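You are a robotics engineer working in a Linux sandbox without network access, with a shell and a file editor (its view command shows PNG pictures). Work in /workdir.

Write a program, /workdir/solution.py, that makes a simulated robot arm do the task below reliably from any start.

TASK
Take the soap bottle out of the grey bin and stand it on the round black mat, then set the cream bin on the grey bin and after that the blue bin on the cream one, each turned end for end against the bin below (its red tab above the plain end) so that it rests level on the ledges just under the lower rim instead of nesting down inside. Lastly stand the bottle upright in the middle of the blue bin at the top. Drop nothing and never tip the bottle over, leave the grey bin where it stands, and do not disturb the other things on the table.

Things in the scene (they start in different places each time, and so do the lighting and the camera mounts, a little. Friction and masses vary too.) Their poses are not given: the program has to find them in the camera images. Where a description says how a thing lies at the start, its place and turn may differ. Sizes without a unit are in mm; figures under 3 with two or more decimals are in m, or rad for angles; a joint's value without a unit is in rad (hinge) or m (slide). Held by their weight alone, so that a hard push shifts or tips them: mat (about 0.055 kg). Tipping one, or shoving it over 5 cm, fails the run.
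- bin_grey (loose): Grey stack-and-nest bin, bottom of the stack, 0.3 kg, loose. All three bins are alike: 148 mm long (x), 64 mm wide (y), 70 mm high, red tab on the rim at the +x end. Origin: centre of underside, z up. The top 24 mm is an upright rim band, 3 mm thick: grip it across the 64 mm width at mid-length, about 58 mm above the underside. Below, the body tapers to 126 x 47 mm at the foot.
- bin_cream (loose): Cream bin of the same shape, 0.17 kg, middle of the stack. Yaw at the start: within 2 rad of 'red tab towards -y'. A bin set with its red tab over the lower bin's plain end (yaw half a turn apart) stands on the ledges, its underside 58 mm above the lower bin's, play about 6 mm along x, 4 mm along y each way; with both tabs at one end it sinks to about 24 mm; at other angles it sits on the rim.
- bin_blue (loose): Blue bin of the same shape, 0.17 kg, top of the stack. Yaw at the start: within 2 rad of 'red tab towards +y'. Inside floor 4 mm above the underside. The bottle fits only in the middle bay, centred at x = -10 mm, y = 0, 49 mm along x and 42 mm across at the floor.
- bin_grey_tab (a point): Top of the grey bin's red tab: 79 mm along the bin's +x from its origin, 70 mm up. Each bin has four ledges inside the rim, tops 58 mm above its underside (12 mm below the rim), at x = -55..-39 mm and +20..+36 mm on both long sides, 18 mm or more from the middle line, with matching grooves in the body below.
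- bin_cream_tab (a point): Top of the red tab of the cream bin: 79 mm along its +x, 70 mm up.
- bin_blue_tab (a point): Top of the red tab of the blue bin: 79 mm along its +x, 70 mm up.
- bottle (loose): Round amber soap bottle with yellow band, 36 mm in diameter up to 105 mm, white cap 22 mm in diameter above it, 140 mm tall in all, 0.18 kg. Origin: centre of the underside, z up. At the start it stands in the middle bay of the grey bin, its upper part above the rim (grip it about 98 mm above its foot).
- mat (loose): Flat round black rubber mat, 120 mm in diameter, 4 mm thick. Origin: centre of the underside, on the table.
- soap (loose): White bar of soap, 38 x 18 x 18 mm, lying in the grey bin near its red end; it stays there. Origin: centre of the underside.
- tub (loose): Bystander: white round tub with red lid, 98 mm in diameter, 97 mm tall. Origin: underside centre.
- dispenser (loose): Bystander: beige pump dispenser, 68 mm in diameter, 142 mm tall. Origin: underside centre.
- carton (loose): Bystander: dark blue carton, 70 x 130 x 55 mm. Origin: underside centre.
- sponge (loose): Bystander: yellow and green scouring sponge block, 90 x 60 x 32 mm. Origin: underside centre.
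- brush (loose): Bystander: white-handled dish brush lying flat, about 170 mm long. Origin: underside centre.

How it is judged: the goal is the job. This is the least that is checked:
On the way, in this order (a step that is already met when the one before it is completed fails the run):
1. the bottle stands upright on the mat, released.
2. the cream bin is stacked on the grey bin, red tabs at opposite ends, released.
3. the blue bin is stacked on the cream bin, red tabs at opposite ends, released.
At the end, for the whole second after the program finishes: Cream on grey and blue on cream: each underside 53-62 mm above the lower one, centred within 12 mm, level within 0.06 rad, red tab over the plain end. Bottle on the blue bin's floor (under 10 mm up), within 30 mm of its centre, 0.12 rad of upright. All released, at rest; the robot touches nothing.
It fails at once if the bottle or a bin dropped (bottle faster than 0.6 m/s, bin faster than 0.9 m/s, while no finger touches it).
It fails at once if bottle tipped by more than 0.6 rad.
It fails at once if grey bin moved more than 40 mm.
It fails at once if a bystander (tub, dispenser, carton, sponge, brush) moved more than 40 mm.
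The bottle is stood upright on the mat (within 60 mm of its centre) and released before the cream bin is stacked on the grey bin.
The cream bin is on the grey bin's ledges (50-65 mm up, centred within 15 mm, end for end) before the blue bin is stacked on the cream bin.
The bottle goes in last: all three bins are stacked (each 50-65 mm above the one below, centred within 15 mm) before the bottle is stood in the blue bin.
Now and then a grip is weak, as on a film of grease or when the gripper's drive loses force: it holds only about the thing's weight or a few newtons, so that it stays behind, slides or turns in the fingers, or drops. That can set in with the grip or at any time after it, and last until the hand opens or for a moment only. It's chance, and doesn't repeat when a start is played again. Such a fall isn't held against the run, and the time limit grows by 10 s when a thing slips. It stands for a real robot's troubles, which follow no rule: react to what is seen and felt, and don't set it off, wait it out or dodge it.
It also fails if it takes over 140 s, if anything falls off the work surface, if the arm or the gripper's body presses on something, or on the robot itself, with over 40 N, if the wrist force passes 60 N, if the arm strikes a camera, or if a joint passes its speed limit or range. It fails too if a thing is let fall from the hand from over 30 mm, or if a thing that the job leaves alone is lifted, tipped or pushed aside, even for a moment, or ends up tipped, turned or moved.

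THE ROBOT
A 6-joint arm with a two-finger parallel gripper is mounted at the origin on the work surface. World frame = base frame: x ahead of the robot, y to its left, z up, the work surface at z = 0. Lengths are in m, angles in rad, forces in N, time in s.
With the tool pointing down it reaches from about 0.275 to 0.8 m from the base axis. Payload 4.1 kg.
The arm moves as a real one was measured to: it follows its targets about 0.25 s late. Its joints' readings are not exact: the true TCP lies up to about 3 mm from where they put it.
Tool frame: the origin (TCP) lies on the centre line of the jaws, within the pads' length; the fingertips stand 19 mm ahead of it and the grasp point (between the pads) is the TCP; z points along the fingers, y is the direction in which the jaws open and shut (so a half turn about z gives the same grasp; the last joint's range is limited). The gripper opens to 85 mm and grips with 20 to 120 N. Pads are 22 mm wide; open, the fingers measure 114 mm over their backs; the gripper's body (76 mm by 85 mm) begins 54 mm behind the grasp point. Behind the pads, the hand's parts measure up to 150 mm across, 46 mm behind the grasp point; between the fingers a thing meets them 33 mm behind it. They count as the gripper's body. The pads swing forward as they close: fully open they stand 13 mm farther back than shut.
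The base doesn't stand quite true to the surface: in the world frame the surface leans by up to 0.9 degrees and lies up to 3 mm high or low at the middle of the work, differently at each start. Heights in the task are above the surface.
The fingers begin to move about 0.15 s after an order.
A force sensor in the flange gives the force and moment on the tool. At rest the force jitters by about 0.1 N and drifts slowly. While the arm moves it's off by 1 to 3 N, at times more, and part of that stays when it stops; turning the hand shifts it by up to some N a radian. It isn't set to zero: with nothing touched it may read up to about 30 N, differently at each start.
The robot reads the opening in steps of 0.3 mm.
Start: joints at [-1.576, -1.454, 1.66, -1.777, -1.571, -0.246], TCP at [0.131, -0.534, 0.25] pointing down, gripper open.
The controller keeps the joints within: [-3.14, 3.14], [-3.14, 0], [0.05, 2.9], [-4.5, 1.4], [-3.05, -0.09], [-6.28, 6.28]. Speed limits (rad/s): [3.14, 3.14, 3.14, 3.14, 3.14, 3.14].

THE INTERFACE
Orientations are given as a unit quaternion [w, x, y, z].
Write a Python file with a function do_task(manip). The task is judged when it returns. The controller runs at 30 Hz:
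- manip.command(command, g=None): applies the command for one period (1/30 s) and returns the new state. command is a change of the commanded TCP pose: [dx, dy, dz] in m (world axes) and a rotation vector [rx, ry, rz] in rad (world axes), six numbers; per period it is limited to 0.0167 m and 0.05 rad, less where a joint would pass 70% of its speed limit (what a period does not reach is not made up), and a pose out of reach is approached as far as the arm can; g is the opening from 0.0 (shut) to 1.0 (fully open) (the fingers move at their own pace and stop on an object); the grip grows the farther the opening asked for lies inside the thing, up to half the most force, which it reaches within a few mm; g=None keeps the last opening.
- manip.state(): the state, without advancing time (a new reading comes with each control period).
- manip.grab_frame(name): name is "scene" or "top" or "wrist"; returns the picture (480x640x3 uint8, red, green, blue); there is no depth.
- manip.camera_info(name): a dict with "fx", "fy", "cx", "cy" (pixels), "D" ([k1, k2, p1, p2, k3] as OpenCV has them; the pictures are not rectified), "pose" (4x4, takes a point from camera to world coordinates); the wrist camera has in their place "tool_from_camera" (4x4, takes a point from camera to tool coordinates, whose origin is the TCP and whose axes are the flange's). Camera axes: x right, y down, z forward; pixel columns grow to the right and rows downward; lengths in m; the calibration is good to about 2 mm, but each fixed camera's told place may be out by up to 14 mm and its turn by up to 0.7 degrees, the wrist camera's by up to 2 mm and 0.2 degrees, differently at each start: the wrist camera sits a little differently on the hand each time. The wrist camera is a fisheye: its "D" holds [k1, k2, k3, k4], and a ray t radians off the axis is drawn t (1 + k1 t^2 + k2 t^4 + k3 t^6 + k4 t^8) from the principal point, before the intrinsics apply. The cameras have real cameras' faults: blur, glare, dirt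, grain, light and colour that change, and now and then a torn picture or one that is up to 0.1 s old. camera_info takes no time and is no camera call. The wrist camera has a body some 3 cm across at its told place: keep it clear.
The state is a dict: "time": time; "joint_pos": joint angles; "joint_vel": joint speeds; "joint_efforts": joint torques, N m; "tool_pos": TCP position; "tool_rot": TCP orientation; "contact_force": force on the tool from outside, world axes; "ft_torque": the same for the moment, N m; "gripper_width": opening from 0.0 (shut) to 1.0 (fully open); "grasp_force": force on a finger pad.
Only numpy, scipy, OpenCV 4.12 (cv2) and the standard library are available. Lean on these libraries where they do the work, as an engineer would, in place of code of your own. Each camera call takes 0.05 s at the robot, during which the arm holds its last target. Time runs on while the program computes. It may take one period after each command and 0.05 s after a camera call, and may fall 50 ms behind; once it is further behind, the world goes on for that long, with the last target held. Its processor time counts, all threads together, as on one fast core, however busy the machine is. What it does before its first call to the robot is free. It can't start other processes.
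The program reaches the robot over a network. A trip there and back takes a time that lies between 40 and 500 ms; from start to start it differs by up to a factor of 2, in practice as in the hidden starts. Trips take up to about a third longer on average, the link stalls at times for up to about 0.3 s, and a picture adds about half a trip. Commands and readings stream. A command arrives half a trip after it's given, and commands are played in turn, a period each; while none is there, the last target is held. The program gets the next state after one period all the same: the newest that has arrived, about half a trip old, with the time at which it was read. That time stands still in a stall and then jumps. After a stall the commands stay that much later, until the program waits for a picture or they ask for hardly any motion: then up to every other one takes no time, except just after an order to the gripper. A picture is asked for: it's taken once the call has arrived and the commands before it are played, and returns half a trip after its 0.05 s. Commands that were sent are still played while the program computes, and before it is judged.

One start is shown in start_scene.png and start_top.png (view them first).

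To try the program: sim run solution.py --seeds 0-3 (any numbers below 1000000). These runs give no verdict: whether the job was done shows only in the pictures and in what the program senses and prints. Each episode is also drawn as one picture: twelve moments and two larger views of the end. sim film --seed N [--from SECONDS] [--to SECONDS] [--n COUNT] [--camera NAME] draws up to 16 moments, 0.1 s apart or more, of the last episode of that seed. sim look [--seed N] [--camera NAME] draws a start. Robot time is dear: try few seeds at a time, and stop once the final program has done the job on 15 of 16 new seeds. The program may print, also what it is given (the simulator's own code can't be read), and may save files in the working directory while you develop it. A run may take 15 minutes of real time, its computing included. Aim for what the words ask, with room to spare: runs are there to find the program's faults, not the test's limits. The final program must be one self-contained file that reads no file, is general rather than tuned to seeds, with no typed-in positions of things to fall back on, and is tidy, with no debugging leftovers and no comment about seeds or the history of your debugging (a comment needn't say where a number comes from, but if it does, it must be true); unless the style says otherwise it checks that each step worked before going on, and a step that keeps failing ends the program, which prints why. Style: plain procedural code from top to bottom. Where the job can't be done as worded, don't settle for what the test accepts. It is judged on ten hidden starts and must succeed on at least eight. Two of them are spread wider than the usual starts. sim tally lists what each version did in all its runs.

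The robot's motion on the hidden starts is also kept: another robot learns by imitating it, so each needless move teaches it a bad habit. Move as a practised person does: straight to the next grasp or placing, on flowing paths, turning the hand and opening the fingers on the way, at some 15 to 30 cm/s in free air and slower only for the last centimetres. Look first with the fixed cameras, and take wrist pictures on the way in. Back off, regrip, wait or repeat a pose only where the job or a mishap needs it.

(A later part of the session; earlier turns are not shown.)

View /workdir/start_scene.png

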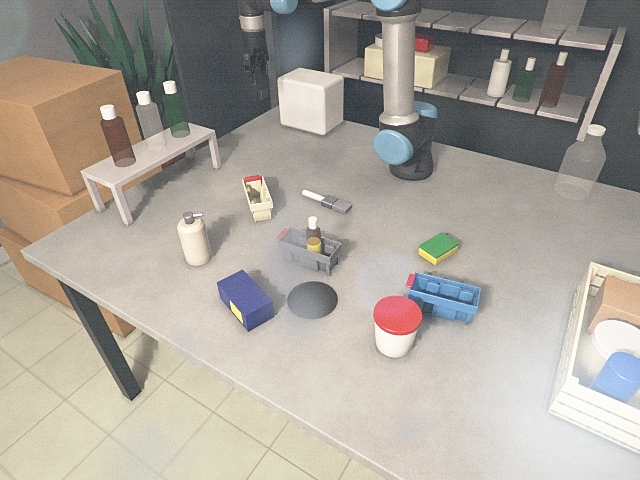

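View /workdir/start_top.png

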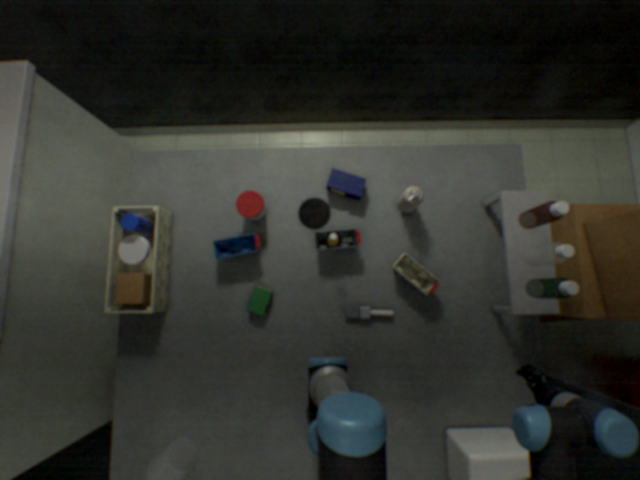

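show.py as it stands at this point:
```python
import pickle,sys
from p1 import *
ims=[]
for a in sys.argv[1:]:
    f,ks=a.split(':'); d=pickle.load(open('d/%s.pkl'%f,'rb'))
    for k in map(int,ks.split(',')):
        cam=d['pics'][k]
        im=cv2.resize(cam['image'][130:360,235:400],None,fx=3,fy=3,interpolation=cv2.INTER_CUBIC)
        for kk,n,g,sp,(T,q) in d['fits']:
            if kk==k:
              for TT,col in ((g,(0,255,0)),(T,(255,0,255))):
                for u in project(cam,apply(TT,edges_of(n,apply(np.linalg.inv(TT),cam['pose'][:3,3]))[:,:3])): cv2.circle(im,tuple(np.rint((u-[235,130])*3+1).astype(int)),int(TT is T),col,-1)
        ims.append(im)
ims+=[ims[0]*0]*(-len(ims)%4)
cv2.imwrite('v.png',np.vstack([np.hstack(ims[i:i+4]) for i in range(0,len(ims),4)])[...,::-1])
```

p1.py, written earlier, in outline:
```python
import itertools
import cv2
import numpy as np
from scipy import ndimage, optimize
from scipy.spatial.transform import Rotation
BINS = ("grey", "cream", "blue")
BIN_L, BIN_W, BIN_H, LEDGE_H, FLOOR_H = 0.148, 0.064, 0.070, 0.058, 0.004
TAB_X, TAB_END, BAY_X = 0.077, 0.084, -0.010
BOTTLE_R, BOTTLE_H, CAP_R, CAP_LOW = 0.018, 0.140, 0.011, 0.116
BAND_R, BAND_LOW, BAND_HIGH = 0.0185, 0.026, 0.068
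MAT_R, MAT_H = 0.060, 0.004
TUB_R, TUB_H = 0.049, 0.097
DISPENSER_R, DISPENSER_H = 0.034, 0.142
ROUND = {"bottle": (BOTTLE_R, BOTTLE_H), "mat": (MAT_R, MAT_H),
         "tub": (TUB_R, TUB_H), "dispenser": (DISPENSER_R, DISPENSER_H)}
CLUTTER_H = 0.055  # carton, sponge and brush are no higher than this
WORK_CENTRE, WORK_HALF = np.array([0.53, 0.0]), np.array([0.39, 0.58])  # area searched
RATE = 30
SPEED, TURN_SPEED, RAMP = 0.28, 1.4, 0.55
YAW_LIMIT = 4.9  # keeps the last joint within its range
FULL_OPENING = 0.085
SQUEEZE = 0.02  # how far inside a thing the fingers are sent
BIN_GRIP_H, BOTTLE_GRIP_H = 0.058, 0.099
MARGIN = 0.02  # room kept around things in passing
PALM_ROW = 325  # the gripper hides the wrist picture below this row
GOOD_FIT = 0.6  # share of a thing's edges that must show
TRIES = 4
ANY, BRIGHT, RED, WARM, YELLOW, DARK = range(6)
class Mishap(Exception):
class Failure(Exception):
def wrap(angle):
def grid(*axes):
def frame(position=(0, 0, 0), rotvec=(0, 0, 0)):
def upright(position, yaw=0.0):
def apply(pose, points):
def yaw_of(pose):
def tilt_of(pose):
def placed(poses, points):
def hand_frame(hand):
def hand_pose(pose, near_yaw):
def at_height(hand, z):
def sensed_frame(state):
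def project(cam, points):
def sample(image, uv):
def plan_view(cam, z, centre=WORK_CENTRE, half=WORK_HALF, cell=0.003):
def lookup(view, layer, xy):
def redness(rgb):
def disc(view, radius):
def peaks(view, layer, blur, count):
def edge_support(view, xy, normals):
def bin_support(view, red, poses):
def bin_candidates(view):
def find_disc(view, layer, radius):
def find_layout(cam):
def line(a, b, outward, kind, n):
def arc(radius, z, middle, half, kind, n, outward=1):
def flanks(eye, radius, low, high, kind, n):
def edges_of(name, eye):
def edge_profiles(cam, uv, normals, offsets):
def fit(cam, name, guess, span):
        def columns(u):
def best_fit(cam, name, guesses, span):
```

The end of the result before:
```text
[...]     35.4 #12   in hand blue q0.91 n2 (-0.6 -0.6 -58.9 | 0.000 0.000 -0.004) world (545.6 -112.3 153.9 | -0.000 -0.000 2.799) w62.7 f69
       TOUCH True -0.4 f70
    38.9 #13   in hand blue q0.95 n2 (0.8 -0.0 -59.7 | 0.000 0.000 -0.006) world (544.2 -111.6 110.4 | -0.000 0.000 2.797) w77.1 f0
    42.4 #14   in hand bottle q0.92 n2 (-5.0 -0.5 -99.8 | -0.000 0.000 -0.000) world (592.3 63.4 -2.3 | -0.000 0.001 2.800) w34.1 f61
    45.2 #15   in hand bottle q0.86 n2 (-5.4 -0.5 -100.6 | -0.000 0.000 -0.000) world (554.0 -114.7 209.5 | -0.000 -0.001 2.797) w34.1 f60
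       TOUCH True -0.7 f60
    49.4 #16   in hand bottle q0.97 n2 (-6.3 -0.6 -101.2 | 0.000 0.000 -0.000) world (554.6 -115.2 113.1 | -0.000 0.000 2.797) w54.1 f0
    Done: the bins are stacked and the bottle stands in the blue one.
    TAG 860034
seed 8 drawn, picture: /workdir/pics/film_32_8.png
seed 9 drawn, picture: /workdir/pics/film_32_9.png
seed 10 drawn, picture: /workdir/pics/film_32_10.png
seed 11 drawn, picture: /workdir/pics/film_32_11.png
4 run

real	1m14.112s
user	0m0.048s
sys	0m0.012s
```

```bash
cd /workdir; python3 show.py b8:7,12,16,2 b11:5,14,6,7; python3 -c "
import pickle,numpy as np
np.set_printoptions(precision=3,suppress=True)
d=pickle.load(open('d/b10.pkl','rb'))
for h,g,s in d['st'][d['pics'][15]['i']:d['pics'][16]['i']:4]: print(round(s['time'],2),h[2].round(4),s['tool_pos'][2].round(4),s['contact_force'].round(1),round(g*1e3,1),round(s['gripper_width']*85,1),round(s['grasp_force']))
"
```

View /workdir/v.png

View /workdir/pics/film_32_11.png

```text
50.46 0.3121 0.312 [ 5.1 15.3  6.5] 16.0 34.1 60
50.58 0.3115 0.3119 [ 4.9 15.7  6.3] 16.0 34.1 60
50.71 0.3071 0.3119 [ 5.2 15.3  6.6] 16.0 34.1 60
50.84 0.297 0.3119 [ 5.2 15.4  6.7] 16.0 34.1 60
50.98 0.284 0.3119 [ 5.1 15.4  6.5] 16.0 34.1 60
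51.09 0.2708 0.3118 [ 5.  15.5  6.4] 16.0 34.1 60
51.12 0.2576 0.3117 [ 4.8 15.   6.3] 16.0 34.1 60
51.34 0.2444 0.3069 [ 4.4 15.4  7.3] 16.0 34.1 60
51.52 0.2317 0.2956 [ 4.9 15.   5.9] 33.6 34.1 60
51.65 0.2229 0.2905 [ 5.  15.3  7.1] 33.6 34.1 60
51.75 0.2198 0.2861 [ 4.6 14.7  7.6] 33.6 34.1 60
51.92 0.2196 0.273 [ 4.5 14.6  6.6] 33.6 34.1 60
52.02 0.2196 0.2647 [ 4.7 15.5  6.3] 33.6 34.1 60
52.16 0.2196 0.2512 [ 5.9 15.4  7.4] 33.6 34.1 60
52.28 0.2196 0.2396 [ 5.7 15.2  7.1] 33.6 34.1 60
52.39 0.2196 0.231 [ 5.2 14.8  5.7] 33.6 34.1 60
52.56 0.2196 0.2233 [ 5.1 15.2  6.3] 33.6 34.1 60
52.73 0.219 0.2204 [ 5.  16.   6.7] 33.6 34.1 60
52.84 0.2178 0.2198 [ 4.9 15.6  6.4] 33.6 34.1 60
52.98 0.2171 0.2195 [ 5.2 15.6  6.5] 33.6 34.1 60
53.1 0.217 0.2194 [ 5.3 15.7  6.5] 33.6 34.1 60
53.24 0.2169 0.2192 [ 5.5 15.7  6.8] 33.6 34.1 60
53.37 0.2163 0.2186 [ 5.2 15.1  6.6] 33.6 34.1 60
53.51 0.2183 0.2182 [ 4.1 16.6 14.6] 54.0 34.1 60
53.65 0.2183 0.2181 [ 3.  16.8 17.5] 54.0 34.1 61
53.77 0.2183 0.2181 [ 3.  16.5 18.9] 54.0 34.1 61
53.92 0.2183 0.218 [ 2.6 16.8 22.5] 54.0 34.1 61
```

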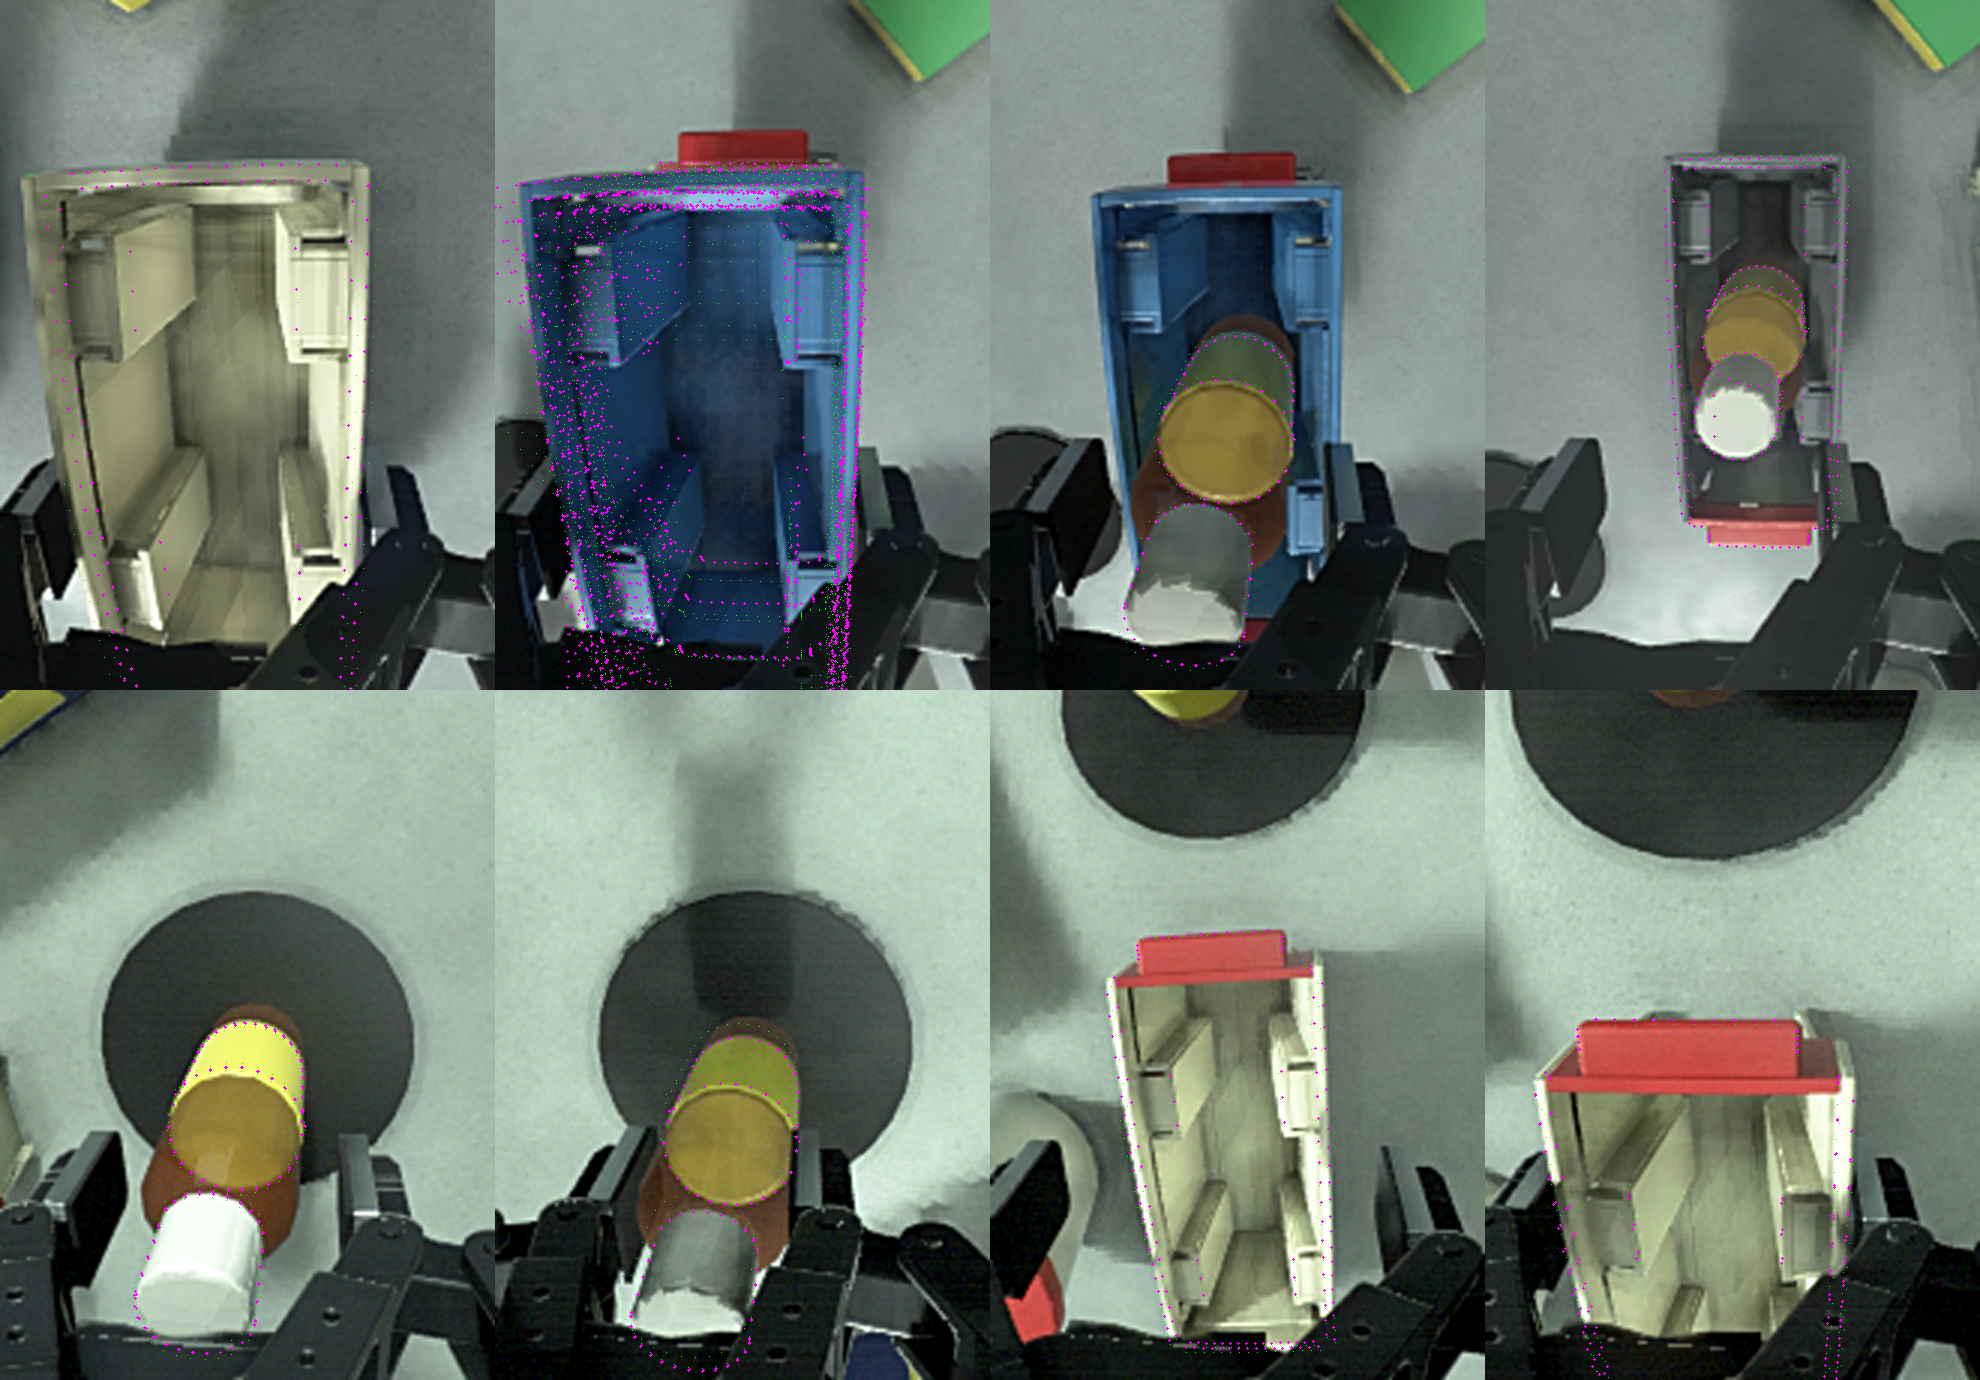

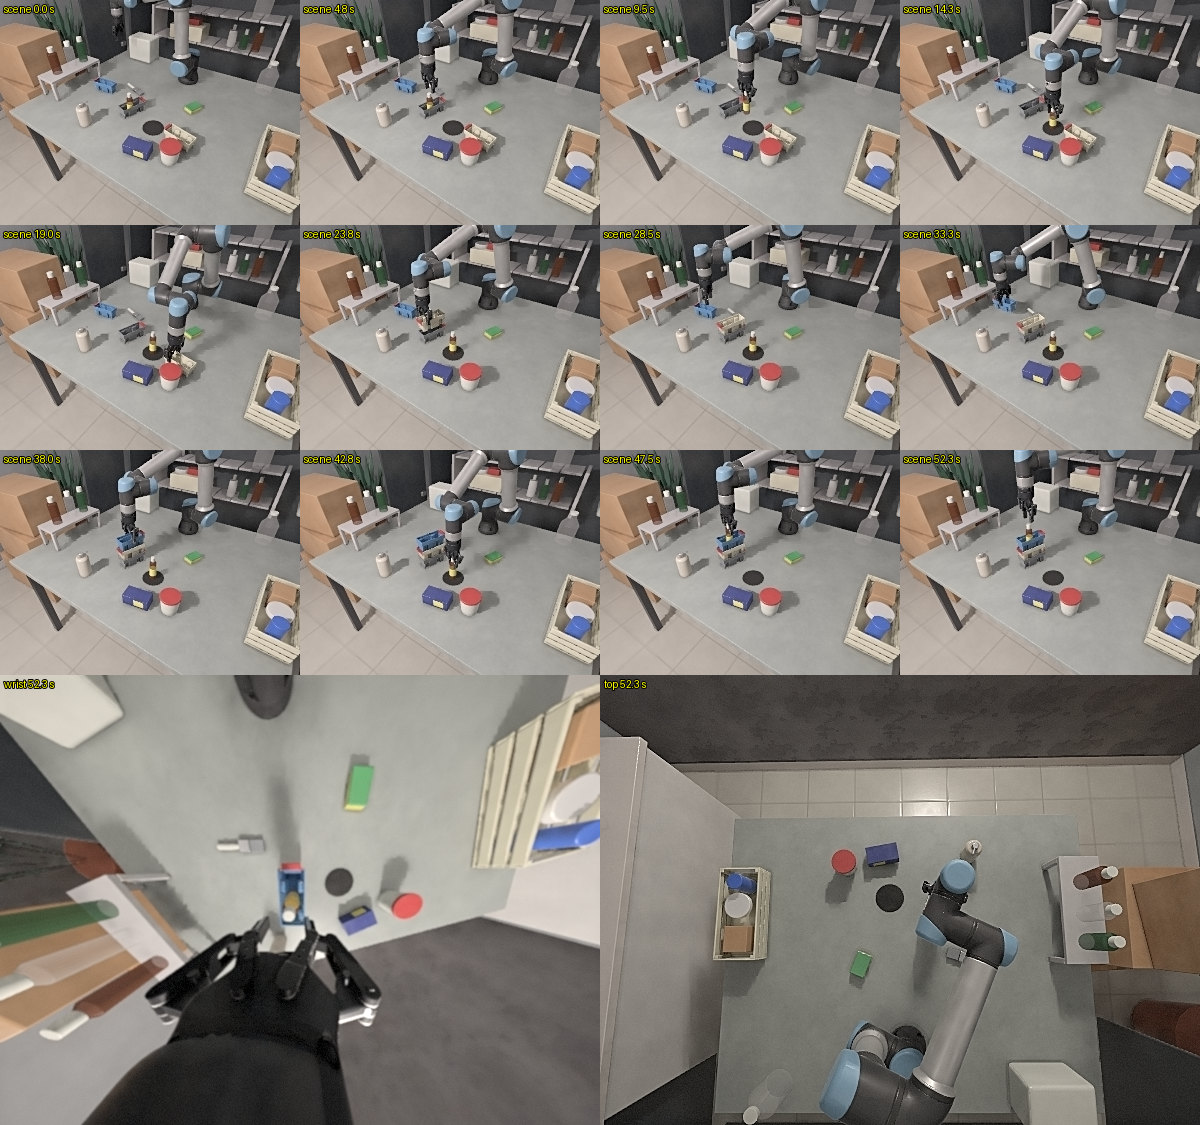

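```bash
cd /workdir; cat > t8.py <<'E'
import pickle
from p1 import *
ims=[]
for f,k in (('b8',8),('b8',11),('b10',11),('b11',13),('b8',12),('b10',7)):
    d=pickle.load(open('d/%s.pkl'%f,'rb')); cam=d['pics'][k]; T=[r[4][0] for r in d['fits'] if r[0]==k][-1]
    X,Y=np.meshgrid(np.arange(-.09,.09,.0002),np.arange(-.04,.04,.0002))
    im=cv2.remap(cam['image'],project(cam,apply(T,np.dstack([X,Y,X*0+.058]))).astype(np.float32),None,cv2.INTER_CUBIC)
    for x in np.arange(-.08,.09,.005):
        for y in (-.025,-.018,0,.018,.025): cv2.circle(im,(round((x+.09)/.0002),round((y+.04)/.0002)),2 if round(x*1e3)%20==0 else 1,(255,0,0),-1)
    ims.append(im)
cv2.imwrite('v.png',np.vstack([np.hstack(ims[i:i+2]) for i in (0,2,4)])[...,::-1])
E
python3 t8.py
```

View /workdir/v.png

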